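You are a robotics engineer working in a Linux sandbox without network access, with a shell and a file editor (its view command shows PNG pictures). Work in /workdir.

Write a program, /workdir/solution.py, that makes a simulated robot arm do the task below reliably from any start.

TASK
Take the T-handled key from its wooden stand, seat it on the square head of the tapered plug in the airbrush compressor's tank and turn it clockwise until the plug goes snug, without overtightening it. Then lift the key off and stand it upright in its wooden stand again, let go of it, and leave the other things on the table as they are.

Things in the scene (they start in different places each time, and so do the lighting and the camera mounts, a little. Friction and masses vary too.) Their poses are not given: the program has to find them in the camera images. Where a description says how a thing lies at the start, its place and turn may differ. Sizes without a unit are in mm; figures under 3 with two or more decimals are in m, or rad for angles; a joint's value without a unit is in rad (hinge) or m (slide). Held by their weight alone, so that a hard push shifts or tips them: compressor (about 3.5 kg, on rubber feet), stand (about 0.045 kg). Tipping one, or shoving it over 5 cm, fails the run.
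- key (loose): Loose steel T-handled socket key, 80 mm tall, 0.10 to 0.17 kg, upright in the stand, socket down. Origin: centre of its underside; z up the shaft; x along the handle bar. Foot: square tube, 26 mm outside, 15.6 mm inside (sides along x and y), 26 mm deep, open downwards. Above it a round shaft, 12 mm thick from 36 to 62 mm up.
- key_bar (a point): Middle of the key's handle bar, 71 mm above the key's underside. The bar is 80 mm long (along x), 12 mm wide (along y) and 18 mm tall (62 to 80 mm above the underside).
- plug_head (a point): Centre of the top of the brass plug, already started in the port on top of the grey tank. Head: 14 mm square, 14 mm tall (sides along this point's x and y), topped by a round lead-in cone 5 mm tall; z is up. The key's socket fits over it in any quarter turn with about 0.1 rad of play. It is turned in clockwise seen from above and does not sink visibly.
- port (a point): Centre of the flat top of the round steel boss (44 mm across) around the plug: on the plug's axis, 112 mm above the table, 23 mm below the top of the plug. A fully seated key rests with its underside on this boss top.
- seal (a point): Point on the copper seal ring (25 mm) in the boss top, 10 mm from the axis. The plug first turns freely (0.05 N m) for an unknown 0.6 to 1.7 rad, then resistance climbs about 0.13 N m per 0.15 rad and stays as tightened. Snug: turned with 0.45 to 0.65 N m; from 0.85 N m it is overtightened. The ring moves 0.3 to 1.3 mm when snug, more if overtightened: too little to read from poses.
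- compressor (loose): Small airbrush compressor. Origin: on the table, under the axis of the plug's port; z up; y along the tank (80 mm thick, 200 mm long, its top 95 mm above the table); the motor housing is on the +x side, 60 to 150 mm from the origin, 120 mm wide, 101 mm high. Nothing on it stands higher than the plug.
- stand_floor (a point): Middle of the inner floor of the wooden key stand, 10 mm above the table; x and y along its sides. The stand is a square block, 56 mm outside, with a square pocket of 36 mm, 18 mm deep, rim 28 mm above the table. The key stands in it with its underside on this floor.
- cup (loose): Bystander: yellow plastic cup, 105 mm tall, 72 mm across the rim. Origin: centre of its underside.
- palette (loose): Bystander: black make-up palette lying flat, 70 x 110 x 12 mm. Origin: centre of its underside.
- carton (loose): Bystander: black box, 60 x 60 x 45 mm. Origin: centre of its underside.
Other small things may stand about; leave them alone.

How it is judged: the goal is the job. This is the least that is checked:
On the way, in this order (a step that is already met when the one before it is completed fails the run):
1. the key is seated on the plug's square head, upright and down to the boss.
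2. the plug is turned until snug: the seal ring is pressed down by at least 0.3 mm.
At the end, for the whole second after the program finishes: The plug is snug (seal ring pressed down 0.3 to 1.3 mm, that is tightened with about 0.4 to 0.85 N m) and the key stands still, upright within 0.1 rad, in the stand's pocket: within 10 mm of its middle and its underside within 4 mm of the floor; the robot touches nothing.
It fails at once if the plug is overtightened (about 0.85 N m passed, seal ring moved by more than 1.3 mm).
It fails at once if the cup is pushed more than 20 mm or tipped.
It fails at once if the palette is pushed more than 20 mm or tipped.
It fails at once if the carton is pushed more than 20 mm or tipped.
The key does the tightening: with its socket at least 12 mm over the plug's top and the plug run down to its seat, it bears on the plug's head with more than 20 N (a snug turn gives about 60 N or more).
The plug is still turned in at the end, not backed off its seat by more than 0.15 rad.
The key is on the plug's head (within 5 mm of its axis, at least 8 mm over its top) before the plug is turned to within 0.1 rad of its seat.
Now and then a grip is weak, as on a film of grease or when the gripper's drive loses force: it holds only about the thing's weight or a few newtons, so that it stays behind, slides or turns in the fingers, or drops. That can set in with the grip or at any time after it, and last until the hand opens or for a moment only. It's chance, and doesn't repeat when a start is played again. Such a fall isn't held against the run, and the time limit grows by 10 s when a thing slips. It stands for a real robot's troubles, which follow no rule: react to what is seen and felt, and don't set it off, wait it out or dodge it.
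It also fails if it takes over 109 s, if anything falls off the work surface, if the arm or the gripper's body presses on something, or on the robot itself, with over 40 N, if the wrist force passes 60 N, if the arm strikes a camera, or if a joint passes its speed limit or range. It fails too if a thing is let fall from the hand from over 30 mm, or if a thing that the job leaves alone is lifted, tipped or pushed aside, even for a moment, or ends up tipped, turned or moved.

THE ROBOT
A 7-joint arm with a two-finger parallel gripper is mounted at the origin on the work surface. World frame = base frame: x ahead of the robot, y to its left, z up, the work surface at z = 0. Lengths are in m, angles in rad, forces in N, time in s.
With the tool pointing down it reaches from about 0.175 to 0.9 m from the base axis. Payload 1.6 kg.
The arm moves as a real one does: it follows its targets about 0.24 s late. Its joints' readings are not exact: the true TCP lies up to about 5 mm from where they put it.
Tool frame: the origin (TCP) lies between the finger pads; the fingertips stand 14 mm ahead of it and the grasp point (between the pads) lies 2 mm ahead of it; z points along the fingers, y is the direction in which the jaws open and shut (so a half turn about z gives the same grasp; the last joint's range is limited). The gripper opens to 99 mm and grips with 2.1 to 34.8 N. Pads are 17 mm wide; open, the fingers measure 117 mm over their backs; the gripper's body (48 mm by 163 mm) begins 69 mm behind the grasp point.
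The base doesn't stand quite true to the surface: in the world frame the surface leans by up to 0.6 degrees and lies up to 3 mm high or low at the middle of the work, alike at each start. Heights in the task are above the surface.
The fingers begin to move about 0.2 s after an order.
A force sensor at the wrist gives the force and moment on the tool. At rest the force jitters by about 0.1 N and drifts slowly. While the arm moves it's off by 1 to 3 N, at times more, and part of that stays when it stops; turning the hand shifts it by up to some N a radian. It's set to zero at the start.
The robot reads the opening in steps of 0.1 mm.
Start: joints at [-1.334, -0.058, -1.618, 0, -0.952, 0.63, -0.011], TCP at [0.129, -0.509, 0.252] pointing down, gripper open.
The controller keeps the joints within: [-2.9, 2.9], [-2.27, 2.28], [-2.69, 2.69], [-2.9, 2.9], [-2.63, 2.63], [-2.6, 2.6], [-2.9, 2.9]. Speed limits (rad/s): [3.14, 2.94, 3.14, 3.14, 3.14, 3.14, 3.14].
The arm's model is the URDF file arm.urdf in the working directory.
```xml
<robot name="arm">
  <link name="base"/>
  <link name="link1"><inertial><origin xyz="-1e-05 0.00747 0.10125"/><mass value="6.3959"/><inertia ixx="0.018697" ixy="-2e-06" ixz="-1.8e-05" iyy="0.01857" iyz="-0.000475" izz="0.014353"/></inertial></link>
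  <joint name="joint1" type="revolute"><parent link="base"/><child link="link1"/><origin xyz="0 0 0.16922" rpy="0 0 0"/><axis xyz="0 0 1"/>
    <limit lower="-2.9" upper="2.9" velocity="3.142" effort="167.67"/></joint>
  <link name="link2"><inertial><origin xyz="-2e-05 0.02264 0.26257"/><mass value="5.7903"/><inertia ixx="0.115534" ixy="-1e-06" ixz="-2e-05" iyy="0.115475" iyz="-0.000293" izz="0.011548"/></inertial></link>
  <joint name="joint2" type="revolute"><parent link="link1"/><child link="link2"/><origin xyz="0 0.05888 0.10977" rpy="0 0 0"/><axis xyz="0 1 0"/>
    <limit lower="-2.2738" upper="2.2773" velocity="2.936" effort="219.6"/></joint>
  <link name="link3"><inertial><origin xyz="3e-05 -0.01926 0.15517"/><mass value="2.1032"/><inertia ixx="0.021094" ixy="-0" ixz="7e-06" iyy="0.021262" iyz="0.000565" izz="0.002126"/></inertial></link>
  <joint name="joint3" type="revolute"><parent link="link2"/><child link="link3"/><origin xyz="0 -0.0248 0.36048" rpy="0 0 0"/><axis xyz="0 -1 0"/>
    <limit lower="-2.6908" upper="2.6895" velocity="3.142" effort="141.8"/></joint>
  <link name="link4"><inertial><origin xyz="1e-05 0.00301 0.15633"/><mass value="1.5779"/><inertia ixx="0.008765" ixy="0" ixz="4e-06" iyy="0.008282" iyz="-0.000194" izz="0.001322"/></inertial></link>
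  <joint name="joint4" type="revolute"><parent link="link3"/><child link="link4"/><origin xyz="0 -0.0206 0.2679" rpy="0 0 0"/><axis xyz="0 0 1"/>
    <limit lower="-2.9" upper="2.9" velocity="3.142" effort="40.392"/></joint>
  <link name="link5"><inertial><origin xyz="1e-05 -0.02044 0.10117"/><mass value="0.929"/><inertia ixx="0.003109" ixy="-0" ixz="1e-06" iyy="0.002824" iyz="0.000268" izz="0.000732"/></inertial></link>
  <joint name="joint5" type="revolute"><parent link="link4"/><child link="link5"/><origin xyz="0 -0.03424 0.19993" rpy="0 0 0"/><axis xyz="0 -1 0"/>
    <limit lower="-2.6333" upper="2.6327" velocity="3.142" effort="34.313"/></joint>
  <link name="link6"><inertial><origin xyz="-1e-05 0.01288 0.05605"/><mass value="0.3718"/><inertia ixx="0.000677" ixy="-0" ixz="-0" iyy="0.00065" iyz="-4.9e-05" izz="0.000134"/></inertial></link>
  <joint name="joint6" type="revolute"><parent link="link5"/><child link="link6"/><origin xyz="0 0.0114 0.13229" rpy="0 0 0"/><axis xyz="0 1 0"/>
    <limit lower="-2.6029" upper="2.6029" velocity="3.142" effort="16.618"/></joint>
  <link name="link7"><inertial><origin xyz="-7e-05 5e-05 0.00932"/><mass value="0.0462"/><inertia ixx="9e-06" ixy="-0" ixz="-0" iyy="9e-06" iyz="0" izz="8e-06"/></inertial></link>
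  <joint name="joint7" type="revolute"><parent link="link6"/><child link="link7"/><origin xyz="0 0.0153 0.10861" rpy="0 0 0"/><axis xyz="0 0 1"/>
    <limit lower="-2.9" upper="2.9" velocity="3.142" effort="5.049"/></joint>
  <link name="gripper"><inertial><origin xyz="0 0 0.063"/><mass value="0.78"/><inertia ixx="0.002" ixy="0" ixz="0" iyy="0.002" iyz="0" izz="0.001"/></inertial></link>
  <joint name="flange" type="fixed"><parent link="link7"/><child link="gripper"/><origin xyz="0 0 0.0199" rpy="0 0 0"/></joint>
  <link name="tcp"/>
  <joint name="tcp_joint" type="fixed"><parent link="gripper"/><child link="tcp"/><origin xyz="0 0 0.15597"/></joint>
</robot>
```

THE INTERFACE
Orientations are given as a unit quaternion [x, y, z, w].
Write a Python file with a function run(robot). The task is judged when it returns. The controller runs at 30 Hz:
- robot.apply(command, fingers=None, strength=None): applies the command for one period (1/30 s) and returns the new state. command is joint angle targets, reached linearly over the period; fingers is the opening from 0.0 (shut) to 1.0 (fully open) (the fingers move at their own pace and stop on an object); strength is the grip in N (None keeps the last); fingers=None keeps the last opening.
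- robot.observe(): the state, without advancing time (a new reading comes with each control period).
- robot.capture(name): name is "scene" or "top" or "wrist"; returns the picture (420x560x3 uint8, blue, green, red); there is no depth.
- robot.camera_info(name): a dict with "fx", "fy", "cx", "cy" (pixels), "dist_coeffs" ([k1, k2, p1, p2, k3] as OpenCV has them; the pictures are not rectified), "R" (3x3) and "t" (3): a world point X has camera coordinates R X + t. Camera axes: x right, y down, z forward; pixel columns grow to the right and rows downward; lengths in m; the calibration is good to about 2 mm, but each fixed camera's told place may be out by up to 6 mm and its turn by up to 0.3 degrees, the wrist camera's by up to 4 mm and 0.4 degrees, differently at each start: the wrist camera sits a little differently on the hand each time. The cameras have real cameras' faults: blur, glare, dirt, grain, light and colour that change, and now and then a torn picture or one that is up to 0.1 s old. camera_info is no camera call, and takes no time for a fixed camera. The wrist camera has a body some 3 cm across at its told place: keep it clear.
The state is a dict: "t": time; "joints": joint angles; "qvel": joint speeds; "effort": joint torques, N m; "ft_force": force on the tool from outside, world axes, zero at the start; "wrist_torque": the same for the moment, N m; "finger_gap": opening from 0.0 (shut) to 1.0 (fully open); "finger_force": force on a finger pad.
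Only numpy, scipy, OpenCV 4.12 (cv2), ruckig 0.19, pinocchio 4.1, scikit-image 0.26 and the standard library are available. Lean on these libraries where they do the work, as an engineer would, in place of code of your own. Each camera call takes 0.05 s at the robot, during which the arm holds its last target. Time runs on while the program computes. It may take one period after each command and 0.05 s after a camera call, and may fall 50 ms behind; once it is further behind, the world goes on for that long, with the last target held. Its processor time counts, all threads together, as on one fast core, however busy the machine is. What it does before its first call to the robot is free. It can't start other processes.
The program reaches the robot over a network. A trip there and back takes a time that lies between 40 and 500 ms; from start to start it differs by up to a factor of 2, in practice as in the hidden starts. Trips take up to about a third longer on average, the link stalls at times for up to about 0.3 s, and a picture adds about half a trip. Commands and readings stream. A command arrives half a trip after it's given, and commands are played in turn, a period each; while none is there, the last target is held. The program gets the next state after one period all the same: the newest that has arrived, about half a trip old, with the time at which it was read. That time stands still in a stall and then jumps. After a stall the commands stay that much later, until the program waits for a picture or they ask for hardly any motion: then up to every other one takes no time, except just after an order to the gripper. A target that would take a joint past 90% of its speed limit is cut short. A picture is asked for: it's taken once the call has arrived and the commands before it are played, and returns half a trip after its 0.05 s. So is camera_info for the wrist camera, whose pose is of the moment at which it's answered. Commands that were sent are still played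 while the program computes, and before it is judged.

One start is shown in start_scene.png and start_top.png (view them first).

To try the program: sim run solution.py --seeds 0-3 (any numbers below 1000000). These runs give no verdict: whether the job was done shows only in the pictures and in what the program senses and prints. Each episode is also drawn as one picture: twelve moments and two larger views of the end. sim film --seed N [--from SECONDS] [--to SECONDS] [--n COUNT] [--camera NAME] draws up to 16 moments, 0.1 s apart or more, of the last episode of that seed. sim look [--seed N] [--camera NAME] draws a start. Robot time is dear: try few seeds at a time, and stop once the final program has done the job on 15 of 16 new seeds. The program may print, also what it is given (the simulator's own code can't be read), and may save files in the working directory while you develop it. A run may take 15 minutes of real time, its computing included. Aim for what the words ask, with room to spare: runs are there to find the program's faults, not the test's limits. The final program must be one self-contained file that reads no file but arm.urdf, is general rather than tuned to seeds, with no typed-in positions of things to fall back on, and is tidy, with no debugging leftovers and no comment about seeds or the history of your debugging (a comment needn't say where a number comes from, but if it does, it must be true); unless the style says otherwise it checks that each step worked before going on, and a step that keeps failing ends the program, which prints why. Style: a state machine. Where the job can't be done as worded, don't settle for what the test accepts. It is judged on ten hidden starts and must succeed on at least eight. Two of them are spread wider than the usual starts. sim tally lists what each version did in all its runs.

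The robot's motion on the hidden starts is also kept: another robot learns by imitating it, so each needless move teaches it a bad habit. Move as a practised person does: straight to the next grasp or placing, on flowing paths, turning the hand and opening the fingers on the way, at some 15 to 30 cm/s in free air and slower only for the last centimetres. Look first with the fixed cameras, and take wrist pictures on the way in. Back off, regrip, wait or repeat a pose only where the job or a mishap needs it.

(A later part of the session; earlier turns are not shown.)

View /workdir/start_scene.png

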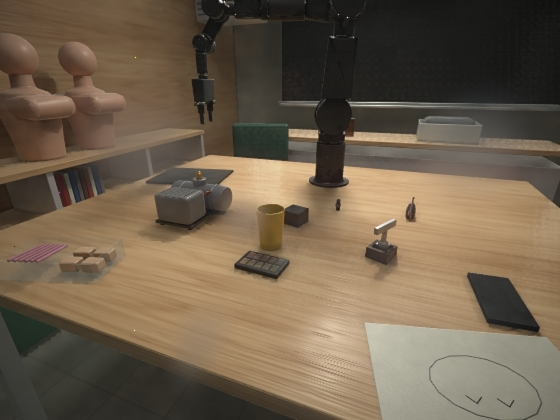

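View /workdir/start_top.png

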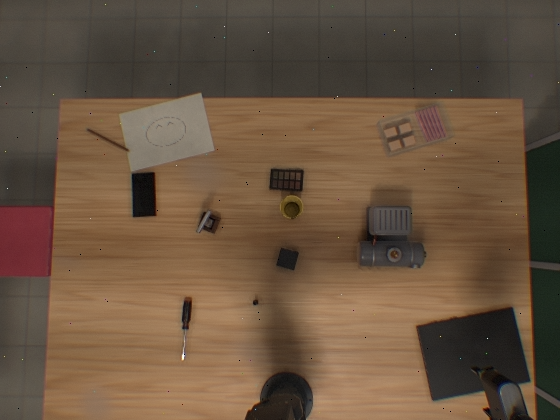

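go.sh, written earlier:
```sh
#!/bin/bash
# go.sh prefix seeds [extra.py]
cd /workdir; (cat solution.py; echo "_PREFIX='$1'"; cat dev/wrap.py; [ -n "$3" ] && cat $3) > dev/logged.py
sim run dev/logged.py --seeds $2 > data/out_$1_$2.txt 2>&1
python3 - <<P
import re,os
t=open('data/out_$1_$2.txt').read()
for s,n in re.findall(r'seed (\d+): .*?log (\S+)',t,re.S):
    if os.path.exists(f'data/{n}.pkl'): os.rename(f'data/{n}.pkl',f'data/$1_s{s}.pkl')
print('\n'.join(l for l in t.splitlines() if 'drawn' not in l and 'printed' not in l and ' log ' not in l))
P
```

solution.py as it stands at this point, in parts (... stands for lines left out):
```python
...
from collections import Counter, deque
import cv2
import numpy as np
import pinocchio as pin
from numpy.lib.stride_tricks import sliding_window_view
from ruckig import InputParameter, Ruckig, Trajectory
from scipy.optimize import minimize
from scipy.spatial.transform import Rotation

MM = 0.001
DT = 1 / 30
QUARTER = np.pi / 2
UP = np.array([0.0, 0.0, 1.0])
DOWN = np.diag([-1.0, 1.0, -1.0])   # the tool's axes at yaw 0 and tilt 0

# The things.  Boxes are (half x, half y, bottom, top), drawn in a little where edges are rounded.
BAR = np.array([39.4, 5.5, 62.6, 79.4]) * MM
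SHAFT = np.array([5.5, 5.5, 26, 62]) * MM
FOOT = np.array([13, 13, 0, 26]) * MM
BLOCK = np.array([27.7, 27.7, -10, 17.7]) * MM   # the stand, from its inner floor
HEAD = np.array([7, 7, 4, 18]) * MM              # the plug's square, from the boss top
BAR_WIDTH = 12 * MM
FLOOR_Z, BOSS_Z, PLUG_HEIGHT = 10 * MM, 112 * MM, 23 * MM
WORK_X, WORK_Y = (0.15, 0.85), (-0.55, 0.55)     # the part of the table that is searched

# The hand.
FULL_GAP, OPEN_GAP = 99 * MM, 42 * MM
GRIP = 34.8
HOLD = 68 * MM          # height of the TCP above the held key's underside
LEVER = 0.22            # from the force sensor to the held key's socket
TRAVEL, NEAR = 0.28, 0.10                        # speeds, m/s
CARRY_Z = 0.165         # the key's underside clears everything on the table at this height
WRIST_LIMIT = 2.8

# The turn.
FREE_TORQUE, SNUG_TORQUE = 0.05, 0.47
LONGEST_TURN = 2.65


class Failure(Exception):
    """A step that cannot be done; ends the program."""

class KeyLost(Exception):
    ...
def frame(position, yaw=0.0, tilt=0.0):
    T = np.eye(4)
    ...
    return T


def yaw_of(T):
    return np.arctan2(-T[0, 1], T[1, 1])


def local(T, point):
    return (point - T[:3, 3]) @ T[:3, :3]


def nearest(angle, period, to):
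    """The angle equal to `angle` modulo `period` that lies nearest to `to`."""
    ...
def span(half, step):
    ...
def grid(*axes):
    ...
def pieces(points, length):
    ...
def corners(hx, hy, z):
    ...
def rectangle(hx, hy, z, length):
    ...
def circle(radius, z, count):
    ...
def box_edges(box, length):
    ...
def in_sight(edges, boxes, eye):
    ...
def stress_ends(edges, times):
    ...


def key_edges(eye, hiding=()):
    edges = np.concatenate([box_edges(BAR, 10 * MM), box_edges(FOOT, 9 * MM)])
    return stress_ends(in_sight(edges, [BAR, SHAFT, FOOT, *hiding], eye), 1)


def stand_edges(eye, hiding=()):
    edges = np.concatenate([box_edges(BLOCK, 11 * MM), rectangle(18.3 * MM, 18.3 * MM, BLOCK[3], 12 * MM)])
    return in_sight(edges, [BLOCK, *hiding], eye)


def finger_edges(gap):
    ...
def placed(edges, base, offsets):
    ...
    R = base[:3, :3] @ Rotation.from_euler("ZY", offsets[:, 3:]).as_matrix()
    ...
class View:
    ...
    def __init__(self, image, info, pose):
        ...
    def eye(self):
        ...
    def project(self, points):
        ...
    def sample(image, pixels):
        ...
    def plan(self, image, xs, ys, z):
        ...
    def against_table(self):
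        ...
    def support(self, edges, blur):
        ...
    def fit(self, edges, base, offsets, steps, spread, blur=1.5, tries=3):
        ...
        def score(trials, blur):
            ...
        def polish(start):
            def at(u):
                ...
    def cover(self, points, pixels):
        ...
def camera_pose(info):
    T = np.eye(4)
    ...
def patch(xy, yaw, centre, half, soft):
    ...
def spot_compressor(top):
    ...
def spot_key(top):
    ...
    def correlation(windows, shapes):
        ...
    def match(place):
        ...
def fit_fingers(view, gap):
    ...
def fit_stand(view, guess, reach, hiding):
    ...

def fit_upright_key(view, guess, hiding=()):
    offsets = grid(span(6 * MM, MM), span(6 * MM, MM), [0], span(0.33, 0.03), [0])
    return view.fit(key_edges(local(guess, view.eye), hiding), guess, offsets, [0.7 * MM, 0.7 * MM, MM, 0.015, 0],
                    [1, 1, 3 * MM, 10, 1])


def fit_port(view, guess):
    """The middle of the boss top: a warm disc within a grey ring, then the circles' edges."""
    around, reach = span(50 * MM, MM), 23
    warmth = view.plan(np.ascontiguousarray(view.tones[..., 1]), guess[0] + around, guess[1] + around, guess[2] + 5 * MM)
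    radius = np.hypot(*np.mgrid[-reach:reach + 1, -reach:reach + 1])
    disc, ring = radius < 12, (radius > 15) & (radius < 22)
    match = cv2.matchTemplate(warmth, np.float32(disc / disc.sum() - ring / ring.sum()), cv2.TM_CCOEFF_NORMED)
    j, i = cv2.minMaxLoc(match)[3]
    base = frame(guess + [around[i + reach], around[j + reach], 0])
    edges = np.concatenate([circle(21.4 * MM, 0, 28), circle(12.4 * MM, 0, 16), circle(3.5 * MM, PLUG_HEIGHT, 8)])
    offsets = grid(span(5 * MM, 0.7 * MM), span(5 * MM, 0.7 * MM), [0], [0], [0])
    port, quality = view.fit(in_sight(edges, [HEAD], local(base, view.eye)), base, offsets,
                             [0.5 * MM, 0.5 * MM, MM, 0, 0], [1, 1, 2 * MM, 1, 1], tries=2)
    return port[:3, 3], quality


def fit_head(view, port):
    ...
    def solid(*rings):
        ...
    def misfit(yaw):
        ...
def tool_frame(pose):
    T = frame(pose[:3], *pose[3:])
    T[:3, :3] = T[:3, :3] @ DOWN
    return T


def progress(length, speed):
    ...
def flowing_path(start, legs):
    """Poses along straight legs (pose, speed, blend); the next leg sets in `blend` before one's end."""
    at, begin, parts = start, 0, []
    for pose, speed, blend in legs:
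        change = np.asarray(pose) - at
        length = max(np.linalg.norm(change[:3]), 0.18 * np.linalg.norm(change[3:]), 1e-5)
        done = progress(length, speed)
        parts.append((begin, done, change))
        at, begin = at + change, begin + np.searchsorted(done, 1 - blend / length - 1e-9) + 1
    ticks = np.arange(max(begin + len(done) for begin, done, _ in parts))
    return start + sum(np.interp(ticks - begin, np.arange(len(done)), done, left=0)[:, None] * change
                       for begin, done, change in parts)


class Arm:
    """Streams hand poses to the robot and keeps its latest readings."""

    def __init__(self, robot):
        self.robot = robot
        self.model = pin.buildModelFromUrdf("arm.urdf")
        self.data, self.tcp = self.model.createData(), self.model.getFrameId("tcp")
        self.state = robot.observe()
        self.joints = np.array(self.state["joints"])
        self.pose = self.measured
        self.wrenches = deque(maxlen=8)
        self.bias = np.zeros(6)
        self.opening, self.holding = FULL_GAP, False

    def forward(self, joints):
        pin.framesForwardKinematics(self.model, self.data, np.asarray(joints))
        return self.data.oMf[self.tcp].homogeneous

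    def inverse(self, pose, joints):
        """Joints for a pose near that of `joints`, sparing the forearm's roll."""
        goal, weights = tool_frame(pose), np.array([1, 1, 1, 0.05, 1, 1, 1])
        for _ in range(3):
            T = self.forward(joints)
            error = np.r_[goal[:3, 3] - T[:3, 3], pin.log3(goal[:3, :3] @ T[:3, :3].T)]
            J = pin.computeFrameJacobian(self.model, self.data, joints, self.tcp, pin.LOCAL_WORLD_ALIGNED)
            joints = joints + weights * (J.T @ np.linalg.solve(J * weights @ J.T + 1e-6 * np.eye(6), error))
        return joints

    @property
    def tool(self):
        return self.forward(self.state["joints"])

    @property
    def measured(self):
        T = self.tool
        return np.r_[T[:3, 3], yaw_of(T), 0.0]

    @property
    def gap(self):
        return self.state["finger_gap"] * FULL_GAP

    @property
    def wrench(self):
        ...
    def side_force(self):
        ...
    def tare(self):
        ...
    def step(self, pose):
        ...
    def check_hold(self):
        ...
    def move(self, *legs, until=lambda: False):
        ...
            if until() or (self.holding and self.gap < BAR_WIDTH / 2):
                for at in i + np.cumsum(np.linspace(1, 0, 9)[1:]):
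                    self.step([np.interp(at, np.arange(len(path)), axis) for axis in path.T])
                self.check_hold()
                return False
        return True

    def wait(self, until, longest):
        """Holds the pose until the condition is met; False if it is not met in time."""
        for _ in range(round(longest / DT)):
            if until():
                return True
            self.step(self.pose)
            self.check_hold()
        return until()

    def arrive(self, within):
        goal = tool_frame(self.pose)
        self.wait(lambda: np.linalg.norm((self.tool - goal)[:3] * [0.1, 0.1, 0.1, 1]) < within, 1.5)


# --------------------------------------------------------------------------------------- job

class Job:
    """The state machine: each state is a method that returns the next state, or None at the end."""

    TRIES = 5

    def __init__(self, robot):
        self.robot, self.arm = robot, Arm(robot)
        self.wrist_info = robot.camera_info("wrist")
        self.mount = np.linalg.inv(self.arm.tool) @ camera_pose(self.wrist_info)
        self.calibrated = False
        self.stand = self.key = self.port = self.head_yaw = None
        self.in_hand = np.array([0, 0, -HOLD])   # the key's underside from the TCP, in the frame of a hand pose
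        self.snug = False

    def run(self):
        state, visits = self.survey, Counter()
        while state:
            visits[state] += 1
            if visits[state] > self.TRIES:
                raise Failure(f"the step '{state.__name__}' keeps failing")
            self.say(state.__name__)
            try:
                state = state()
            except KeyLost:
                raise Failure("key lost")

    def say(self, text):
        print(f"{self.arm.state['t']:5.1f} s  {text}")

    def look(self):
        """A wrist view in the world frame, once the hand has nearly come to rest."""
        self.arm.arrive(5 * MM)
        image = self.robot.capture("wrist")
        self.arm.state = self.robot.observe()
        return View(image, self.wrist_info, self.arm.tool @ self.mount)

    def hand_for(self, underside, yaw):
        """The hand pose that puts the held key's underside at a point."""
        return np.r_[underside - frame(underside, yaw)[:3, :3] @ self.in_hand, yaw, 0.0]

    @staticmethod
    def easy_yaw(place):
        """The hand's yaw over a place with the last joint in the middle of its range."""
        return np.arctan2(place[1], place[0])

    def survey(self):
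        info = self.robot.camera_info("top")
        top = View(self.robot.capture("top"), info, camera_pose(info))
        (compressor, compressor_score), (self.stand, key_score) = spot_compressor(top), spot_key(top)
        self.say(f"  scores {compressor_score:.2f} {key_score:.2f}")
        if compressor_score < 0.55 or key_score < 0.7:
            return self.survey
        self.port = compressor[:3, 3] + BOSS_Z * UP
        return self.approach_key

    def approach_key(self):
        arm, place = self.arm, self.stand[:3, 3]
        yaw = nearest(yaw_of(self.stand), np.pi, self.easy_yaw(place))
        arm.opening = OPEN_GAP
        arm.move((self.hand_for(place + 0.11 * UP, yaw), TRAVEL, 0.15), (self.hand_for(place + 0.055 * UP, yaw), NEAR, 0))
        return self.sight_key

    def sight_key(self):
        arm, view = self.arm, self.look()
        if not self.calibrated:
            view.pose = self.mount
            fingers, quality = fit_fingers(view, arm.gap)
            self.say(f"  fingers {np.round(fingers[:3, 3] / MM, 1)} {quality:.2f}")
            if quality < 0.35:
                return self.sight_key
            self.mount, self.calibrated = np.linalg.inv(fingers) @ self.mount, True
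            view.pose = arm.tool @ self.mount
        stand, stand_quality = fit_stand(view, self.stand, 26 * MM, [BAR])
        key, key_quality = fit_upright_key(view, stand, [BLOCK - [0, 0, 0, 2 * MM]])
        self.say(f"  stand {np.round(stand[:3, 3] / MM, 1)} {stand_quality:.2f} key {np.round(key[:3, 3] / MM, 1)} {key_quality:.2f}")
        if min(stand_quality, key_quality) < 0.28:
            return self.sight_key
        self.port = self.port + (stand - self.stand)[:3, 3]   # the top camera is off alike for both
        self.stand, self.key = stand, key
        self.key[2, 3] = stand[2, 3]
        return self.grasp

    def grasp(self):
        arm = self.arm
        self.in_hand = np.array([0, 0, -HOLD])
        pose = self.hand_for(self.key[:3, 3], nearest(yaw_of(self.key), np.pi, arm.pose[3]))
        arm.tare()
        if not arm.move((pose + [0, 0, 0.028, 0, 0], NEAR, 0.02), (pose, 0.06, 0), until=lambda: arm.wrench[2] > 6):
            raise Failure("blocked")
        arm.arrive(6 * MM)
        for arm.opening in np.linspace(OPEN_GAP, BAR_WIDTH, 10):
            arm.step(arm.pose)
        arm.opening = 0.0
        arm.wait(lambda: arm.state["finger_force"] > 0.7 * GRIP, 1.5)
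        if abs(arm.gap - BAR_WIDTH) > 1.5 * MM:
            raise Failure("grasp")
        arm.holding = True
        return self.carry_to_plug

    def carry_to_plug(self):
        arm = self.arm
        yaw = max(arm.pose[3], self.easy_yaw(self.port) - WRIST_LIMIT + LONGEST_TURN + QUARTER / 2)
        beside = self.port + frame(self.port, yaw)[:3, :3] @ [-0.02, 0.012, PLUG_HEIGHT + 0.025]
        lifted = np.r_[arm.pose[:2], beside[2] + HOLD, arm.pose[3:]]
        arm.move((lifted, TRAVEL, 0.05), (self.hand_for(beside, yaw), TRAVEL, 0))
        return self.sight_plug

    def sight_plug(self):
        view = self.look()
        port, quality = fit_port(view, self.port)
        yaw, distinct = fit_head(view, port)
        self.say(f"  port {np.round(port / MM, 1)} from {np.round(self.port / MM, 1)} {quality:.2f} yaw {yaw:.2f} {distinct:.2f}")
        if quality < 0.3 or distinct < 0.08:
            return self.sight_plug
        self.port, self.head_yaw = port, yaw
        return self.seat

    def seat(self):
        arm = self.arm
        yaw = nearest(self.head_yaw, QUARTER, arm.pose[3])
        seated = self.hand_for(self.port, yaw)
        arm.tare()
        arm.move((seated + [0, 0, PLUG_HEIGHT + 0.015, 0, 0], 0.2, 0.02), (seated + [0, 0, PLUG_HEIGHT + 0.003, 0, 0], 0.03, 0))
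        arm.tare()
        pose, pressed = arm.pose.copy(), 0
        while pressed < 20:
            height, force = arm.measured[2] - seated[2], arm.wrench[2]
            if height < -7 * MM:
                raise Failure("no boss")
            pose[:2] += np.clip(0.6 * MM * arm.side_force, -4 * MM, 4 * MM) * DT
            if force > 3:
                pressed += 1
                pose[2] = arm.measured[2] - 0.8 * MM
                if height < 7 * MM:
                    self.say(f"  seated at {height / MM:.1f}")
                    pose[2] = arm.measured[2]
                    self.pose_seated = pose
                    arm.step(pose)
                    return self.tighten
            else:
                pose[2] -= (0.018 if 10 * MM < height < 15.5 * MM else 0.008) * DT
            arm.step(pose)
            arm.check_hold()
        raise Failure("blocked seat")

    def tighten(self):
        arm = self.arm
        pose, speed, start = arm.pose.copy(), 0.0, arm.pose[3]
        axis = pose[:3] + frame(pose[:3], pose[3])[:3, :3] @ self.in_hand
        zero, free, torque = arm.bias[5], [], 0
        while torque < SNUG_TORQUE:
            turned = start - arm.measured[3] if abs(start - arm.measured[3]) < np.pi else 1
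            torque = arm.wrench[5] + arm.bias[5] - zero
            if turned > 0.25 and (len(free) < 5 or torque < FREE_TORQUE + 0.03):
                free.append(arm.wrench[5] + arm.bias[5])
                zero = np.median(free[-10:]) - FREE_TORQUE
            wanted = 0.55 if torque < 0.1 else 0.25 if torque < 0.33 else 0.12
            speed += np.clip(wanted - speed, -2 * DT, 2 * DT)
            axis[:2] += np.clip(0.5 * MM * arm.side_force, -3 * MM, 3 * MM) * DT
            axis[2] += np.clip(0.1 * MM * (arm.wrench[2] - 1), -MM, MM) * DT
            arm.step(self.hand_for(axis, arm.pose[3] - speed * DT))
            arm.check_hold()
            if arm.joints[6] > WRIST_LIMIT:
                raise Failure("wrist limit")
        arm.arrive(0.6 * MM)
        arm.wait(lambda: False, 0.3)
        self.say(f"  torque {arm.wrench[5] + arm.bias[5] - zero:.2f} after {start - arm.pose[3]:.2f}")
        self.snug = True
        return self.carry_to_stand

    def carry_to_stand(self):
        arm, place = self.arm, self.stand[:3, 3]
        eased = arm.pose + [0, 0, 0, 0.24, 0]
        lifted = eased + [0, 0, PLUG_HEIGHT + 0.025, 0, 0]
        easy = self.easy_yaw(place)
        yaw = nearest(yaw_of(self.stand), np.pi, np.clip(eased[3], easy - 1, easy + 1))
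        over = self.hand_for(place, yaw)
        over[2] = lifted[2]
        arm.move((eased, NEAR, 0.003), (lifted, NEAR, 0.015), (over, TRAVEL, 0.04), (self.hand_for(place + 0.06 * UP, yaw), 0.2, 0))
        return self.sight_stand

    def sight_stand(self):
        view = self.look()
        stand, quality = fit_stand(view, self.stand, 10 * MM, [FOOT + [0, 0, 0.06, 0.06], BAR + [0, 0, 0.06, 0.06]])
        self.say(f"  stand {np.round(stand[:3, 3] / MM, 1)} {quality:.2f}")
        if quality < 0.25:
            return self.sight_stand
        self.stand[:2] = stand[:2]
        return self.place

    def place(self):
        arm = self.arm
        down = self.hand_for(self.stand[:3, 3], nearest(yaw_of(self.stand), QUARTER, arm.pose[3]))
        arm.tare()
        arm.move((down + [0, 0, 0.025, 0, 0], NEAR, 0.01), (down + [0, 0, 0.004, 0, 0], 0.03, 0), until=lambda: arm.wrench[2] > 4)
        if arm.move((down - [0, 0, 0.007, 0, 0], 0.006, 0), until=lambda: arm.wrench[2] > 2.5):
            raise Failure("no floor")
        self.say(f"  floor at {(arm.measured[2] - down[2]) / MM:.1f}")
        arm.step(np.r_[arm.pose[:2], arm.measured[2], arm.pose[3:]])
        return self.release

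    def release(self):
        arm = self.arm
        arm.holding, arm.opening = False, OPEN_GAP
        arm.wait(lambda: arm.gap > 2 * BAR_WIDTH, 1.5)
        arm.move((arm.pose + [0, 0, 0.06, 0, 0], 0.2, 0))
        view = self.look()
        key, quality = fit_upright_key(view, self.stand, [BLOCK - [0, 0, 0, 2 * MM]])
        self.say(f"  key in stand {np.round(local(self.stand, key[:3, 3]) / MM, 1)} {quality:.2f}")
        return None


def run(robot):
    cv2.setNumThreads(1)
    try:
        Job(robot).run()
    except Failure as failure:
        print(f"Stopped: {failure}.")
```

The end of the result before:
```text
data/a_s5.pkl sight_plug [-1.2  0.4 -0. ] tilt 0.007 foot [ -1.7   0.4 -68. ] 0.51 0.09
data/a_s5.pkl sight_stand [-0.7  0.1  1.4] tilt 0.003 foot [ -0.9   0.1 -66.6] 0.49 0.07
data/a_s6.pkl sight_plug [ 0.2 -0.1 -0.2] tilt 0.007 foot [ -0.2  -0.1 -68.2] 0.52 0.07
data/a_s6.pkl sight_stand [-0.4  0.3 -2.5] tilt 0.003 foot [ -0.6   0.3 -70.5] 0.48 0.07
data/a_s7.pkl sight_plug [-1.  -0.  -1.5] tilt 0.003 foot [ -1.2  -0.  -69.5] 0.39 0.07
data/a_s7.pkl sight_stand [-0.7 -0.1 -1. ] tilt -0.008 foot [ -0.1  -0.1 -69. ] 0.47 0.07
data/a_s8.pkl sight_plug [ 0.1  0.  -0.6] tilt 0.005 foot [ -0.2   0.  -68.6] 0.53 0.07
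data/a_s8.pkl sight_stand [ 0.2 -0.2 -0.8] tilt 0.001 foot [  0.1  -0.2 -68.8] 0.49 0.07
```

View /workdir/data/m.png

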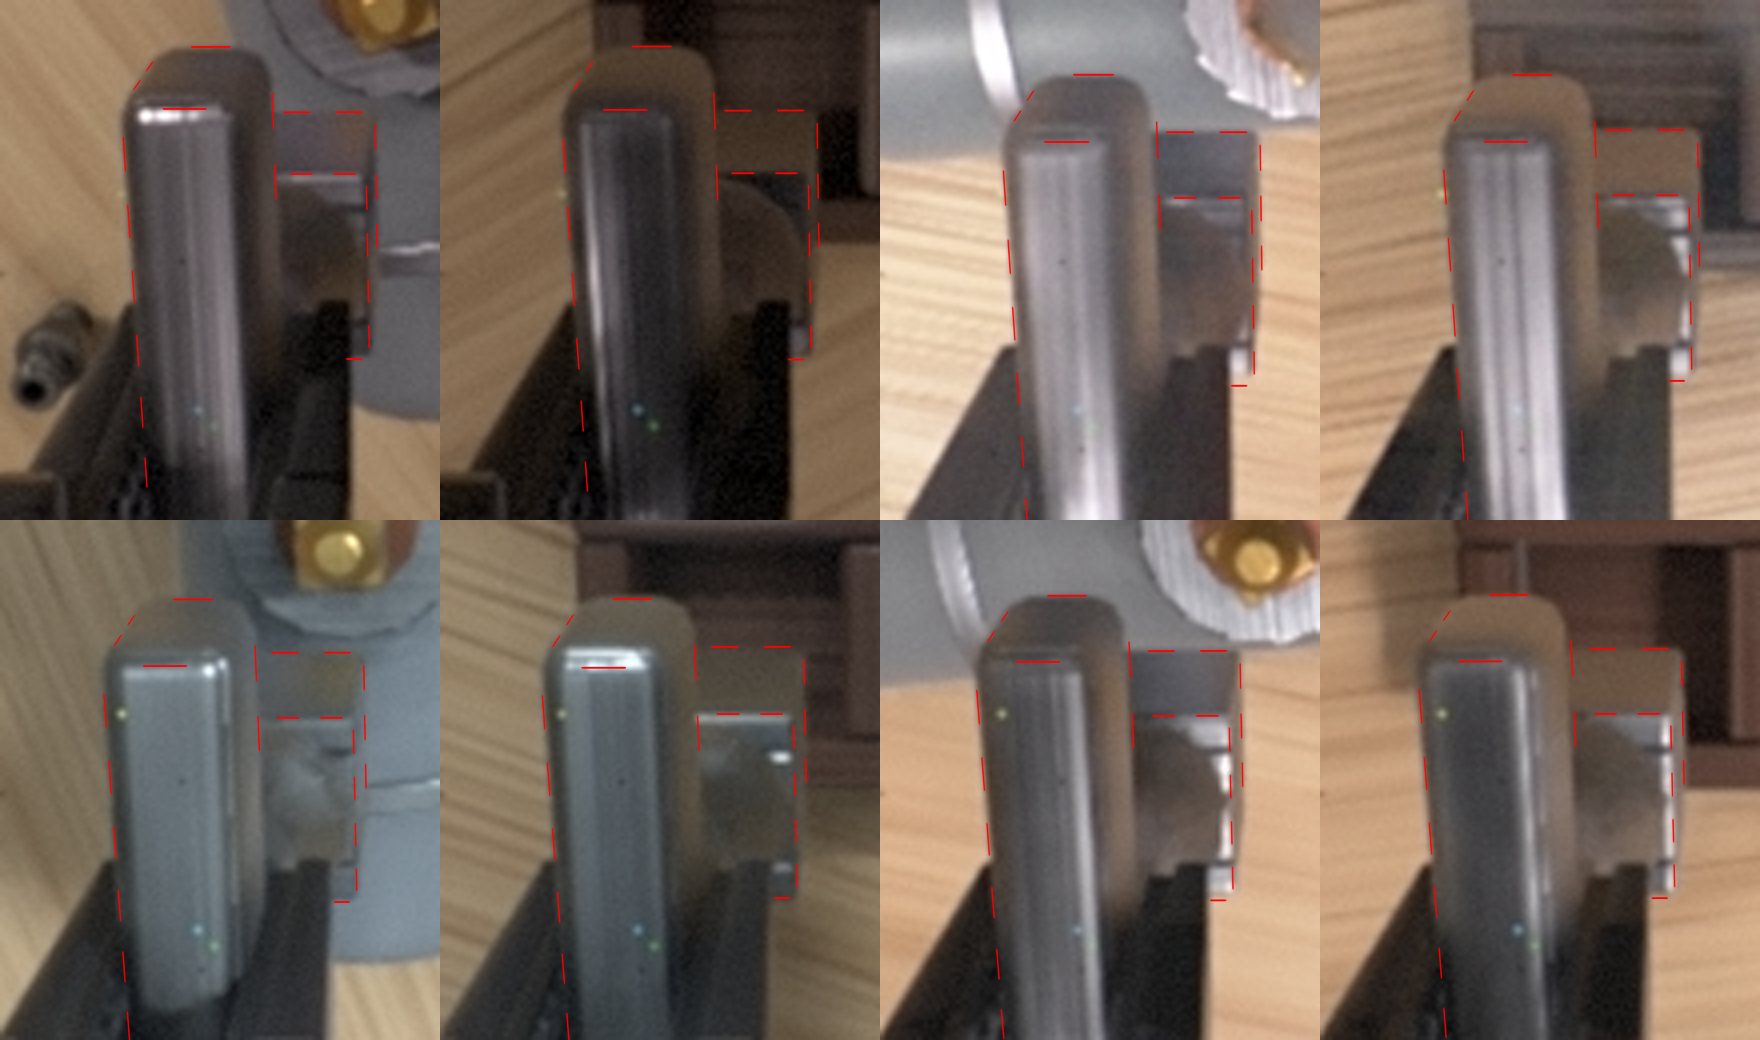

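```bash
cd /workdir; python3 - <<'E'
s=open('solution.py').read()
s=s.replace('''def stand_edges(''','''def held_key_edges():
    """What the wrist camera sees of the key between the fingers, from the key's underside."""
    bar = [[(38.5, -3.8, 79.7), (38.5, 3.8, 79.7)], [(39.8, -3.8, 63.5), (39.8, 3.8, 63.5)],
           [(37, 5.9, 78.3), (-2, 5.9, 78.3)], [(37, -5.9, 63.7), (22, -5.9, 63.7)], [(39, 5.3, 77), (39, 5.3, 64.5)]]
    foot = [[(13, 2, 0), (13, -13, 0), (-10, -13, 0)], [(13, -2, 26), (13, -13, 26), (-13, -13, 26), (-13, -9, 26)]]
    return stress_ends(np.concatenate([pieces(np.array(line) * MM, 7 * MM) for line in bar + foot]), 1)


def stand_edges(''')
s=s.replace('''def fit_port(''','''def fit_held_key(view, hand):
    """The key's frame in the hand's: between the pads it can only slide and swing."""
    offsets = grid(span(6 * MM, MM), [0], np.arange(-18, 11, 2) * MM, [0], span(0.3, 0.02))
    grip, quality = view.fit(held_key_edges() - HOLD * UP, hand, offsets, [0.7 * MM, 0.3 * MM, MM, 0, 0.01],
                             [4 * MM, 0.7 * MM, 8 * MM, 1, 0.1])
    return np.linalg.inv(hand) @ grip @ frame(-HOLD * UP), quality


def fit_port(''')
s=s.replace('''def local(''','''def tilt_of(T):
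    return np.arctan2(-T[2, 0], T[2, 2])


def local(''')
a=s.index("    @property\n    def tool(self)"); b=s.index("    @property\n    def gap")
s=s[:a]+'''    @property
    def tool(self):
        return self.forward(self.state["joints"])

    @property
    def hand(self):
        return self.tool @ DOWN

    @property
    def measured(self):
        T = self.hand
        return np.r_[T[:3, 3], nearest(yaw_of(T), 2 * np.pi, self.pose[3]), tilt_of(T)]

'''+s[b:]
s=s.replace("        self.pose = self.measured\n","        self.pose = np.r_[self.hand[:3, 3], yaw_of(self.hand), 0.0]\n")
s=s.replace("DOWN = np.diag([-1.0, 1.0, -1.0])   # the tool's axes at yaw 0 and tilt 0","DOWN = np.diag([-1.0, 1.0, -1.0, 1.0])   # from the hand's frame, whose z is up, to the tool's")
s=s.replace('''    T = frame(pose[:3], *pose[3:])
    T[:3, :3] = T[:3, :3] @ DOWN
    return T
''','''    return frame(pose[:3], *pose[3:]) @ DOWN
''')
s=s.replace('''    def wait(self''','''    def touch_down(self, lowest, force):
        """Creeps straight down until something bears `force` and rests on it; False if nothing does."""
        pose = self.pose.copy()
        while self.wrench[2] < force:
            if self.measured[2] < lowest:
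                return False
            pose[2] -= CREEP * DT
            self.step(pose)
            self.check_hold()
        pose[2] = self.measured[2]
        self.step(pose)
        return True

    def wait(self''')
s=s.replace("TRAVEL, NEAR = 0.28, 0.10                        # speeds, m/s","TRAVEL, NEAR, CREEP = 0.28, 0.10, 0.004          # speeds, m/s")
s=s.replace("FREE_TORQUE, SNUG_TORQUE = 0.05, 0.47","""FREE_TORQUE, SNUG_TORQUE, MOST_TORQUE = 0.05, 0.455, 0.65
CLIMB = 0.13 / 0.15     # N m per rad, once the plug has reached its seat
FOLLOW_THROUGH = 0.12   # turned on after the torque has become snug""")
s=s.replace('''# --------------------------------------------------------------------------------------- job
''','''class TorqueGauge:
    """The torque on the plug.  The sensor's zero wanders as the hand turns, so it is learnt while the
    plug runs freely against its known friction and carried on from there in a straight line."""

    def __init__(self, zero):
        self.line = np.array([0.0, zero])
        self.free = []

    def read(self, angle, moment):
        torque = moment - np.polyval(self.line, angle)
        if angle > 0.25 and abs(torque - FREE_TORQUE) < 0.04:
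            self.free.append((angle, moment - FREE_TORQUE))
            angles, zeros = np.array([sample for sample in self.free if sample[0] > angle - 0.6]).T
            off = angles - angles.mean()
            slope = np.mean(off * zeros) / (np.mean(off * off) + 0.05 ** 2)
            self.line = np.array([slope, zeros.mean() - slope * angles.mean()])
        return torque


# --------------------------------------------------------------------------------------- job
''')
a=s.index("class Job:"); b=s.index("def run(robot)")
s=s[:a]+'''class Job:
    """The state machine: each state is a method that returns the next state, or None at the end."""

    TRIES = 5

    def __init__(self, robot):
        self.robot, self.arm = robot, Arm(robot)
        self.wrist_info = robot.camera_info("wrist")
        self.mount = np.linalg.inv(self.arm.tool) @ camera_pose(self.wrist_info)
        self.calibrated = False
        self.stand = self.key = self.port = self.head_yaw = None
        self.held = frame(-HOLD * UP)   # the key's frame in the hand's
        self.on_plug = self.snug = False

    def run(self):
        state, visits = self.survey, Counter()
        while state:
            visits[state] += 1
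            if visits[state] > self.TRIES:
                raise Failure(f"the step '{state.__name__}' keeps failing")
            self.say(state.__name__)
            try:
                state = state()
            except KeyLost:
                state = self.find_lost_key

    def say(self, text):
        print(f"{self.arm.state['t']:5.1f} s  {text}")

    def look(self):
        """A wrist view in the world frame, once the hand has nearly come to rest."""
        self.arm.arrive(5 * MM)
        image = self.robot.capture("wrist")
        self.arm.state = self.robot.observe()
        self.arm.check_hold()
        return View(image, self.wrist_info, self.arm.tool @ self.mount)

    def hand_for(self, underside, yaw):
        """The hand pose that stands the held key upright with its underside at a point."""
        tilt = -tilt_of(self.held)
        return np.r_[underside - frame(underside, yaw, tilt)[:3, :3] @ self.held[:3, 3], yaw, tilt]

    @staticmethod
    def easy_yaw(place):
        """The hand's yaw over a place with the last joint in the middle of its range."""
        return np.arctan2(place[1], place[0])

    @property
    def askew(self):
        return not np.allclose(self.held, frame(-HOLD * UP))

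    def check_held_key(self, view):
        held, quality = fit_held_key(view, self.arm.hand)
        self.say(f"  held {np.round(held[:3, 3] / MM, 1)} {tilt_of(held):.3f} {quality:.2f}")
        shift = abs(held - self.held)[:3, 3]
        if quality > 0.3 and (shift[0] > 2.5 * MM or shift[2] > 4 * MM or abs(tilt_of(held) - tilt_of(self.held)) > 0.04):
            self.say("  the key has moved in the fingers")
            self.held = held

    def survey(self):
        info = self.robot.camera_info("top")
        top = View(self.robot.capture("top"), info, camera_pose(info))
        (compressor, compressor_score), (self.stand, key_score) = spot_compressor(top), spot_key(top)
        self.say(f"  scores {compressor_score:.2f} {key_score:.2f}")
        if compressor_score < 0.55 or key_score < 0.8:
            return self.survey
        self.port = compressor[:3, 3] + BOSS_Z * UP
        return self.approach_key

    def approach_key(self):
        arm, place = self.arm, self.stand[:3, 3]
        yaw = nearest(yaw_of(self.stand), np.pi, self.easy_yaw(place))
        arm.opening = OPEN_GAP
        arm.move((self.hand_for(place + 0.11 * UP, yaw), TRAVEL, 0.15), (self.hand_for(place + 0.055 * UP, yaw), NEAR, 0))
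        return self.sight_key

    def sight_key(self):
        arm, view = self.arm, self.look()
        if not self.calibrated:
            view.pose = self.mount
            fingers, quality = fit_fingers(view, arm.gap)
            self.say(f"  fingers {np.round(fingers[:3, 3] / MM, 1)} {quality:.2f}")
            if quality < 0.35:
                return self.sight_key
            self.mount, self.calibrated = np.linalg.inv(fingers) @ self.mount, True
            view.pose = arm.tool @ self.mount
        stand, stand_quality = fit_stand(view, self.stand, 26 * MM, [BAR])
        key, key_quality = fit_upright_key(view, stand, [BLOCK - [0, 0, 0, 2 * MM]])
        self.say(f"  stand {np.round(stand[:3, 3] / MM, 1)} {stand_quality:.2f} key {np.round(key[:3, 3] / MM, 1)} {key_quality:.2f}")
        if min(stand_quality, key_quality) < 0.28:
            return self.sight_key
        key[2, 3] = stand[2, 3] = (key[2, 3] + stand[2, 3]) / 2 + 0.7 * MM
        if self.key is None:
            self.port = self.port + (stand - self.stand)[:3, 3]   # the top camera is off alike for both
        self.stand, self.key = stand, key
        return self.grasp

    def grasp(self):
        arm = self.arm
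        self.held = frame(-HOLD * UP)
        pose = self.hand_for(self.key[:3, 3], nearest(yaw_of(self.key), np.pi, arm.pose[3]))
        arm.tare()
        if not arm.move((pose + [0, 0, 0.028, 0, 0], NEAR, 0.02), (pose, 0.06, 0), until=lambda: arm.wrench[2] > 6):
            raise Failure("blocked")
        arm.arrive(6 * MM)
        return self.close

    def close(self):
        arm = self.arm
        for arm.opening in np.arange(arm.opening, BAR_WIDTH, -0.1 * DT):
            arm.step(arm.pose)
        arm.opening = 0.0
        arm.wait(lambda: arm.state["finger_force"] > 0.7 * GRIP, 1.5)
        if abs(arm.gap - BAR_WIDTH) > 1.5 * MM:
            raise Failure("grasp")
        arm.holding = True
        return self.carry_to_stand if self.snug else self.tighten if self.on_plug else self.carry_to_plug

    def carry_to_plug(self):
        arm = self.arm
        yaw = max(arm.pose[3], self.easy_yaw(self.port) - WRIST_LIMIT + LONGEST_TURN + QUARTER / 2)
        beside = self.hand_for(self.port + frame(self.port, yaw)[:3, :3] @ [-0.02, 0.012, PLUG_HEIGHT + 0.025], yaw)
        arm.move((np.r_[arm.pose[:2], beside[2], arm.pose[3:]], TRAVEL, 0.05), (beside, TRAVEL, 0))
        return self.sight_plug

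    def sight_plug(self):
        view = self.look()
        self.check_held_key(view)
        port, quality = fit_port(view, self.port)
        yaw, distinct = fit_head(view, port)
        self.say(f"  port {np.round(port / MM, 1)} from {np.round(self.port / MM, 1)} {quality:.2f} yaw {yaw:.2f} {distinct:.2f}")
        if quality < 0.3 or distinct < 0.08:
            return self.sight_plug
        self.port, self.head_yaw = port, yaw
        return self.seat

    def seat(self):
        arm = self.arm
        yaw = nearest(self.head_yaw, QUARTER, arm.pose[3])
        seated = self.hand_for(self.port, yaw)
        arm.tare()
        arm.move((seated + [0, 0, PLUG_HEIGHT + 0.015, 0, 0], 0.2, 0.02), (seated + [0, 0, PLUG_HEIGHT + 0.003, 0, 0], 0.03, 0))
        arm.tare()
        pose, pressed = arm.pose.copy(), 0
        while pressed < 40:
            height, force = arm.measured[2] - seated[2], arm.wrench[2]
            if height < -7 * MM:
                raise Failure("no boss")
            pose[:2] += np.clip(0.6 * MM * arm.side_force, -4 * MM, 4 * MM) * DT
            if force > 4 and height < 7 * MM:
                self.say(f"  seated at {height / MM:.1f}")
                pose[2] = arm.measured[2]
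                arm.step(pose)
                self.on_plug = True
                return self.tighten
            if force > 5:
                pressed += 1
                pose[2] = arm.measured[2] - 1.2 * MM
            else:
                pose[2] -= (CREEP if pose[2] - seated[2] < 3 * MM else 0.018 if height < 16 * MM else 0.008) * DT
            arm.step(pose)
            arm.check_hold()
        raise Failure("blocked seat")

    def tighten(self):
        arm = self.arm
        start, speed, end = arm.pose[3], 0.0, None
        axis = (frame(arm.pose[:3], *arm.pose[3:]) @ self.held)[:3, 3]
        gauge = TorqueGauge(arm.bias[5])
        while True:
            turned, asked = start - arm.measured[3], start - arm.pose[3]
            torque = gauge.read(turned, arm.wrench[5] + arm.bias[5])
            if end is None and torque > SNUG_TORQUE:
                end = turned + FOLLOW_THROUGH
            if end is not None and turned > end - 0.015 or torque > MOST_TORQUE - 0.05:
                break
            target = end or turned + FOLLOW_THROUGH + (SNUG_TORQUE - torque) / CLIMB
            speed = min(np.clip(4 * (target - asked), 0, 0.7), speed + 2 * DT)
            axis[:2] += np.clip(0.5 * MM * arm.side_force, -3 * MM, 3 * MM) * DT
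            axis[2] += np.clip(0.1 * MM * (arm.wrench[2] - 1), -MM, MM) * DT
            arm.step(self.hand_for(axis, arm.pose[3] - speed * DT))
            arm.check_hold()
            if arm.joints[6] > WRIST_LIMIT + 0.05:
                raise Failure("wrist limit")
            if arm.gap > BAR_WIDTH + 1.5 * MM:
                raise Failure("pried")
        self.say(f"  torque {torque:.2f} after {turned:.2f}, drift {gauge.line[0]:.3f}")
        self.snug = True
        return self.carry_to_stand

    def carry_to_stand(self):
        arm, place = self.arm, self.stand[:3, 3]
        eased = arm.pose + [0, 0, 0, 0.24, 0]
        lifted = eased + [0, 0, PLUG_HEIGHT + 0.025, 0, 0]
        easy = self.easy_yaw(place)
        yaw = nearest(yaw_of(self.stand), np.pi, np.clip(eased[3], easy - 1, easy + 1))
        over = self.hand_for(place, yaw)
        over[2] = lifted[2]
        arm.move((eased, NEAR, 0.003), (lifted, NEAR, 0.015), (over, TRAVEL, 0.04), (self.hand_for(place + 0.06 * UP, yaw), 0.2, 0))
        self.on_plug = False
        return self.sight_stand

    def sight_stand(self):
        view = self.look()
        self.check_held_key(view)
        stand, quality = fit_stand(view, self.stand, 10 * MM, [FOOT + [0, 0, 0.06, 0.06], BAR + [0, 0, 0.06, 0.06]])
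        self.say(f"  stand {np.round(stand[:3, 3] / MM, 1)} {quality:.2f}")
        if quality < 0.25:
            return self.sight_stand
        self.stand[:2] = stand[:2]
        return self.place

    def place(self):
        arm = self.arm
        down = self.hand_for(self.stand[:3, 3], nearest(yaw_of(self.stand), QUARTER, arm.pose[3]))
        arm.tare()
        arm.move((down + [0, 0, 0.025, 0, 0], NEAR, 0.01), (down + [0, 0, 0.0015, 0, 0], 0.03, 0), until=lambda: arm.wrench[2] > 4)
        if not arm.touch_down(down[2] - 7 * MM, 2.5):
            raise Failure("no floor")
        self.say(f"  floor at {(arm.measured[2] - down[2]) / MM:.1f}")
        return self.release

    def release(self):
        arm = self.arm
        arm.holding, arm.opening = False, OPEN_GAP
        arm.wait(lambda: arm.gap > 2 * BAR_WIDTH, 1.5)
        arm.move((arm.pose + [0, 0, 0.06, 0, 0], 0.2, 0))
        view = self.look()
        key, quality = fit_upright_key(view, self.stand, [BLOCK - [0, 0, 0, 2 * MM]])
        self.say(f"  key in stand {np.round(local(self.stand, key[:3, 3]) / MM, 1)} {quality:.2f}")
        return None

    def find_lost_key(self):
        self.arm.holding = False
        self.look()
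        self.robot.capture("top")
        raise Failure("key lost")


'''+s[b:]
open('solution.py','w').write(s)
E
cat > dev/brief.py <<'E'
import sys,pickle,numpy as np
for f in sys.argv[1:]:
    D=pickle.load(open(f,'rb')); L=D['log']
    w=[l for l in L if l['opening']==0 and l['finger_force']<30 and l['tag'] not in('close',)]
    print(f, 'weak', [(round(l['t'],1),l['tag'],round(l['finger_force'],1),round(l['finger_gap']*99,1)) for l in w[::max(1,len(w)//6)]])
E
dev/go.sh b 9-20 | grep -vE "s  [a-z_]+$"; python3 dev/brief.py data/b_s*
```

```text
seed 9: ran (26.52 s, 0.83 s of it while the program computed)
  peaks (forces smoothed over 0.04 s; joint_speed as a share of its limit): {'wrist_N': 10.13, 'joint_speed': 0.35}
      0.0 s    scores 0.89 1.07
      3.6 s    fingers [-0.7 -0.9 -0.6] 0.70
      3.6 s    stand [ 496.8 -206.3    2.6] 0.51 key [ 495.7 -207.     0.6] 0.50
      9.2 s    held [ -0.5  -0.1 -66.9] -0.004 0.49
      9.2 s    port [593.8 191.7 104. ] from [589.8 192.7 104.3] 0.57 yaw 0.98 0.30
     13.2 s    seated at 1.7
     16.5 s    torque 0.49 after 1.59, drift -0.011
     20.8 s    held [ -0.9   0.2 -68.4] -0.005 0.41
     20.8 s    stand [ 496.5 -206.9    1.8] 0.47
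     23.2 s    floor at 0.1
     25.1 s    key in stand [-0.4 -0.1  0.1] 0.46
seed 10: ran (29.72 s, 0.86 s of it while the program computed)
  peaks (forces smoothed over 0.04 s; joint_speed as a share of its limit): {'wrist_N': 12.09, 'joint_speed': 0.3}
      0.0 s    scores 0.91 1.04
      4.6 s    fingers [1.9 3.  2.2] 0.76
      4.6 s    stand [416.7 128.    2.4] 0.59 key [4.172e+02 1.293e+02 4.000e-01] 0.57
     10.5 s    held [ -0.6   0.5 -67.3] 0.000 0.57
     10.5 s    port [ 560.6 -279.2  102.4] from [ 554.7 -277.   104.1] 0.56 yaw 0.07 0.34
     15.3 s    seated at 0.6
     19.3 s    torque 0.50 after 2.01, drift 0.054
     23.7 s    held [  0.2   0.2 -66.3] -0.006 0.52
     23.7 s    stand [416.8 128.    3.7] 0.49
     26.2 s    floor at -0.0
     28.2 s    key in stand [-0.5  0.1 -1.2] 0.57
seed 11: ran (30.51 s, 0.87 s of it while the program computed)
  peaks (forces smoothed over 0.04 s; joint_speed as a share of its limit): {'wrist_N': 10.93, 'joint_speed': 0.31}
      0.0 s    scores 0.84 0.95
      5.1 s    fingers [ 2.6 -0.4  1.7] 0.78
      5.1 s    stand [463.  189.4   5.1] 0.47 key [463.2 189.1   4.8] 0.57
     10.8 s    held [ -1.3   0.2 -70. ] 0.008 0.60
     10.8 s    port [ 564.9 -224.7  105.7] from [ 562.  -224.6  107.6] 0.64 yaw 0.13 0.33
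     15.5 s    seated at 1.0
     20.0 s    torque 0.51 after 2.14, drift 0.011
     24.6 s    held [ -0.2  -0.4 -68.3] 0.002 0.48
     24.6 s    stand [462.9 188.9   3.8] 0.43
     27.0 s    floor at 0.1
     29.0 s    key in stand [-0.3 -0.5 -0.1] 0.58
seed 12: ran (17.55 s, 0.62 s of it while the program computed)
  peaks (forces smoothed over 0.04 s; joint_speed as a share of its limit): {'wrist_N': 7.01, 'joint_speed': 0.23}
      0.0 s    scores 0.90 0.95
      4.0 s    fingers [-2.4  1.  -2.3] 0.59
      4.0 s    stand [ 517.4 -117.5    4. ] 0.42 key [ 517.  -120.7    3.1] 0.48
      9.7 s    held [ -2.4   0.6 -71.5] 0.008 0.43
      9.7 s    port [401.  266.9 105.8] from [409.4 260.5 106.3] 0.56 yaw 0.03 0.29
    Stopped: no boss.
seed 13: ran (17.7 s, 0.64 s of it while the program computed)
  peaks (forces smoothed over 0.04 s; joint_speed as a share of its limit): {'wrist_N': 7.23, 'joint_speed': 0.32}
      0.0 s    scores 0.84 0.99
      4.3 s    fingers [-0.5 -1.2 -1. ] 0.71
      4.3 s    stand [ 540.  -138.6    5.2] 0.44 key [ 539.8 -139.9    1.5] 0.56
     10.1 s    held [ -1.4   0.4 -71.1] 0.005 0.46
     10.1 s    port [477.5 135.7 105.1] from [480.  143.4 106. ] 0.64 yaw 0.79 0.32
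    Stopped: no boss.
seed 14: ran (28.3 s, 0.78 s of it while the program computed)
  peaks (forces smoothed over 0.04 s; joint_speed as a share of its limit): {'wrist_N': 9.29, 'joint_speed': 0.31}
      0.0 s    scores 0.89 1.02
      4.0 s    fingers [ 1.  -0.4 -0.6] 0.69
      4.0 s    stand [ 627.7 -165.7    3.8] 0.49 key [ 626.6 -165.7    2.1] 0.54
      9.8 s    held [ -2.3   0.6 -71.4] 0.004 0.43
      9.8 s    port [573.9 317.9 105.5] from [573.7 317.3 105.7] 0.59 yaw 0.95 0.43
     14.0 s    seated at 1.8
     17.8 s    torque 0.50 after 1.83, drift -0.002
     22.5 s    held [ -0.9   0.3 -69.8] -0.004 0.49
     22.5 s    stand [ 627.6 -166.1    3.9] 0.49
     24.9 s    floor at 0.1
     26.8 s    key in stand [-0.6  0.  -1.2] 0.53
seed 15: ran (29.37 s, 0.88 s of it while the program computed)
  peaks (forces smoothed over 0.04 s; joint_speed as a share of its limit): {'wrist_N': 10.75, 'joint_speed': 0.28}
      0.0 s    scores 0.82 1.07
      4.9 s    fingers [-1.1  4.3 -2.1] 0.69
      4.9 s    stand [447.1 230.4   4.2] 0.58 key [448.6 231.4   3.1] 0.52
     11.1 s    held [ -0.7   0.1 -68.1] 0.011 0.49
     11.1 s    port [ 455.3 -213.6  104.5] from [ 459.1 -219.6  106.4] 0.63 yaw 0.00 0.31
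     15.4 s    seated at 0.7
     18.9 s    torque 0.48 after 1.76, drift 0.025
     23.4 s    held [ -0.7   0.1 -68.5] 0.009 0.51
     23.4 s    stand [446.6 230.5   3.6] 0.57
     25.9 s    floor at -0.1
     27.9 s    key in stand [-0.8  0.1 -0.9] 0.52
seed 16: ran (29.91 s, 0.87 s of it while the program computed)
  peaks (forces smoothed over 0.04 s; joint_speed as a share of its limit): {'wrist_N': 11.39, 'joint_speed': 0.47}
      0.0 s    scores 0.91 1.00
      4.1 s    fingers [ 1.6  1.4 -1.5] 0.74
      4.1 s    stand [ 559.  -180.5    3.9] 0.54 key [ 559.1 -180.9    1.7] 0.55
     10.3 s    held [ -1.    0.4 -69.8] 0.002 0.50
     10.3 s    port [433.2 265.1 104.4] from [433.  260.5 105.5] 0.53 yaw 1.11 0.36
     14.2 s    seated at 2.5
     19.2 s    torque 0.47 after 2.44, drift 0.043
     23.9 s    held [ -0.6   0.1 -69.1] 0.003 0.48
     23.9 s    stand [ 558.1 -180.7    1.8] 0.50
     26.4 s    floor at 0.0
     28.4 s    key in stand [-0.2 -0.2 -0.2] 0.54
seed 17: ran (32.12 s, 0.78 s of it while the program computed)
  peaks (forces smoothed over 0.04 s; joint_speed as a share of its limit): {'wrist_N': 11.2, 'joint_speed': 0.29}
      0.0 s    scores 0.88 0.91
      5.4 s    fingers [-2.8  1.5 -1.4] 0.74
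      5.4 s    stand [444.6 322.8   8.4] 0.38 key [439.7 321.3   6.3] 0.49
     11.8 s    held [ -0.9  -0.3 -75.2] -0.009 0.51
     11.8 s    the key has moved in the fingers
     11.8 s    port [ 463.5 -211.6  107.7] from [ 468.6 -208.2  110.1] 0.51 yaw 0.33 0.30
     16.7 s    seated at -1.6
     20.3 s    torque 0.53 after 1.54, drift -0.038
     25.2 s    held [  0.2  -0.4 -74.5] -0.019 0.47
     25.2 s    stand [440.4 322.2   4.3] 0.39
     28.4 s    floor at -2.8
     30.6 s    key in stand [ 1.   0.  -1.7] 0.51
seed 18: ran (29.25 s, 0.71 s of it while the program computed)
  peaks (forces smoothed over 0.04 s; joint_speed as a share of its limit): {'wrist_N': 14.8, 'joint_speed': 0.23}
      0.0 s    scores 0.79 1.07
      4.3 s    fingers [ 1.5  0.2 -2.4] 0.55
      4.3 s    stand [ 463.4 -110.2    4.8] 0.35 key [ 459.9 -111.9   -0.7] 0.39
      9.7 s    held [ -2.1   0.4 -75.2] -0.000 0.36
      9.7 s    the key has moved in the fingers
      9.7 s    port [626.7 174.8 104.4] from [619.4 174.8 104.8] 0.48 yaw 1.08 0.35
     16.3 s    seated at -5.8
     19.5 s    torque 0.52 after 1.53, drift 0.064
     23.6 s    held [ -3.3  -0.1 -75.6] 0.014 0.37
     23.6 s    stand [ 463.5 -110.6    4.2] 0.35
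    Stopped: no floor.
seed 19: ran (29.94 s, 1.08 s of it while the program computed)
  peaks (forces smoothed over 0.04 s; joint_speed as a share of its limit): {'wrist_N': 10.61, 'joint_speed': 0.37}
      0.0 s    scores 0.92 0.72
      0.0 s    scores 0.92 0.85
      4.6 s    fingers [0.5 2.8 0.7] 0.72
      4.6 s    stand [ 502.2 -279.7    2.1] 0.48 key [ 504.  -278.6    3.2] 0.50
     10.7 s    held [ -1.9   0.5 -69.9] -0.005 0.45
     10.7 s    port [561.6 227.7 104.5] from [556.2 224.3 105.3] 0.59 yaw 0.36 0.46
     15.2 s    seated at 2.6
     19.1 s    torque 0.50 after 1.69, drift 0.021
     23.9 s    held [  0.2  -0.1 -67.4] -0.018 0.42
     23.9 s    stand [ 502.2 -280.     3.8] 0.45
     26.4 s    floor at 0.0
     28.5 s    key in stand [-1.2  0.1  0. ] 0.49
seed 20: ran (27.7 s, 0.82 s of it while the program computed)
  peaks (forces smoothed over 0.04 s; joint_speed as a share of its limit): {'wrist_N': 10.89, 'joint_speed': 0.31}
      0.0 s    scores 0.92 1.03
      3.4 s    fingers [-0.8  0.5 -1.7] 0.71
      3.4 s    stand [ 394.9 -248.4    3.6] 0.52 key [ 393.8 -247.7    0.4] 0.53
      9.3 s    held [ -0.9   0.1 -68.8] -0.002 0.49
      9.3 s    port [521.3 216.2 104.2] from [520.9 213.6 104.7] 0.60 yaw 0.46 0.33
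     13.7 s    seated at 2.1
     17.3 s    torque 0.53 after 1.80, drift -0.031
     21.9 s    held [ -0.9   0.2 -69.3] -0.001 0.47
     21.9 s    stand [ 397.3 -247.4    2.8] 0.46
     24.4 s    floor at 0.0
     26.2 s    key in stand [ 1.1 -1.  -2. ] 0.46
12 run
data/b_s10.pkl weak []
data/b_s11.pkl weak []
data/b_s12.pkl weak [(6.5, 'carry_to_plug', 28.1, 11.7), (8.0, 'carry_to_plug', 17.1, 11.9), (10.0, 'seat', 17.1, 11.9), (11.5, 'seat', 17.1, 11.9), (13.1, 'seat', 17.1, 11.9), (14.6, 'seat', 17.1, 11.9)]
data/b_s13.pkl weak [(7.0, 'carry_to_plug', 20.3, 11.9), (8.4, 'carry_to_plug', 15.3, 11.9), (10.3, 'seat', 15.3, 11.9), (11.8, 'seat', 15.3, 11.9), (13.2, 'seat', 15.3, 11.9), (14.6, 'seat', 15.3, 11.9), (16.1, 'seat', 15.3, 11.7)]
data/b_s14.pkl weak []
data/b_s15.pkl weak []
data/b_s16.pkl weak []
data/b_s17.pkl weak [(8.1, 'carry_to_plug', 19.8, 11.9), (8.1, 'carry_to_plug', 10.9, 11.9), (8.2, 'carry_to_plug', 10.5, 11.9), (8.3, 'carry_to_plug', 10.5, 11.9), (8.3, 'carry_to_plug', 10.5, 11.9), (8.4, 'carry_to_plug', 10.5, 11.9), (8.5, 'carry_to_plug', 10.5, 11.9), (8.5, 'carry_to_plug', 10.5, 11.9)]
data/b_s18.pkl weak []
data/b_s19.pkl weak []
data/b_s20.pkl weak []
data/b_s9.pkl weak []
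```

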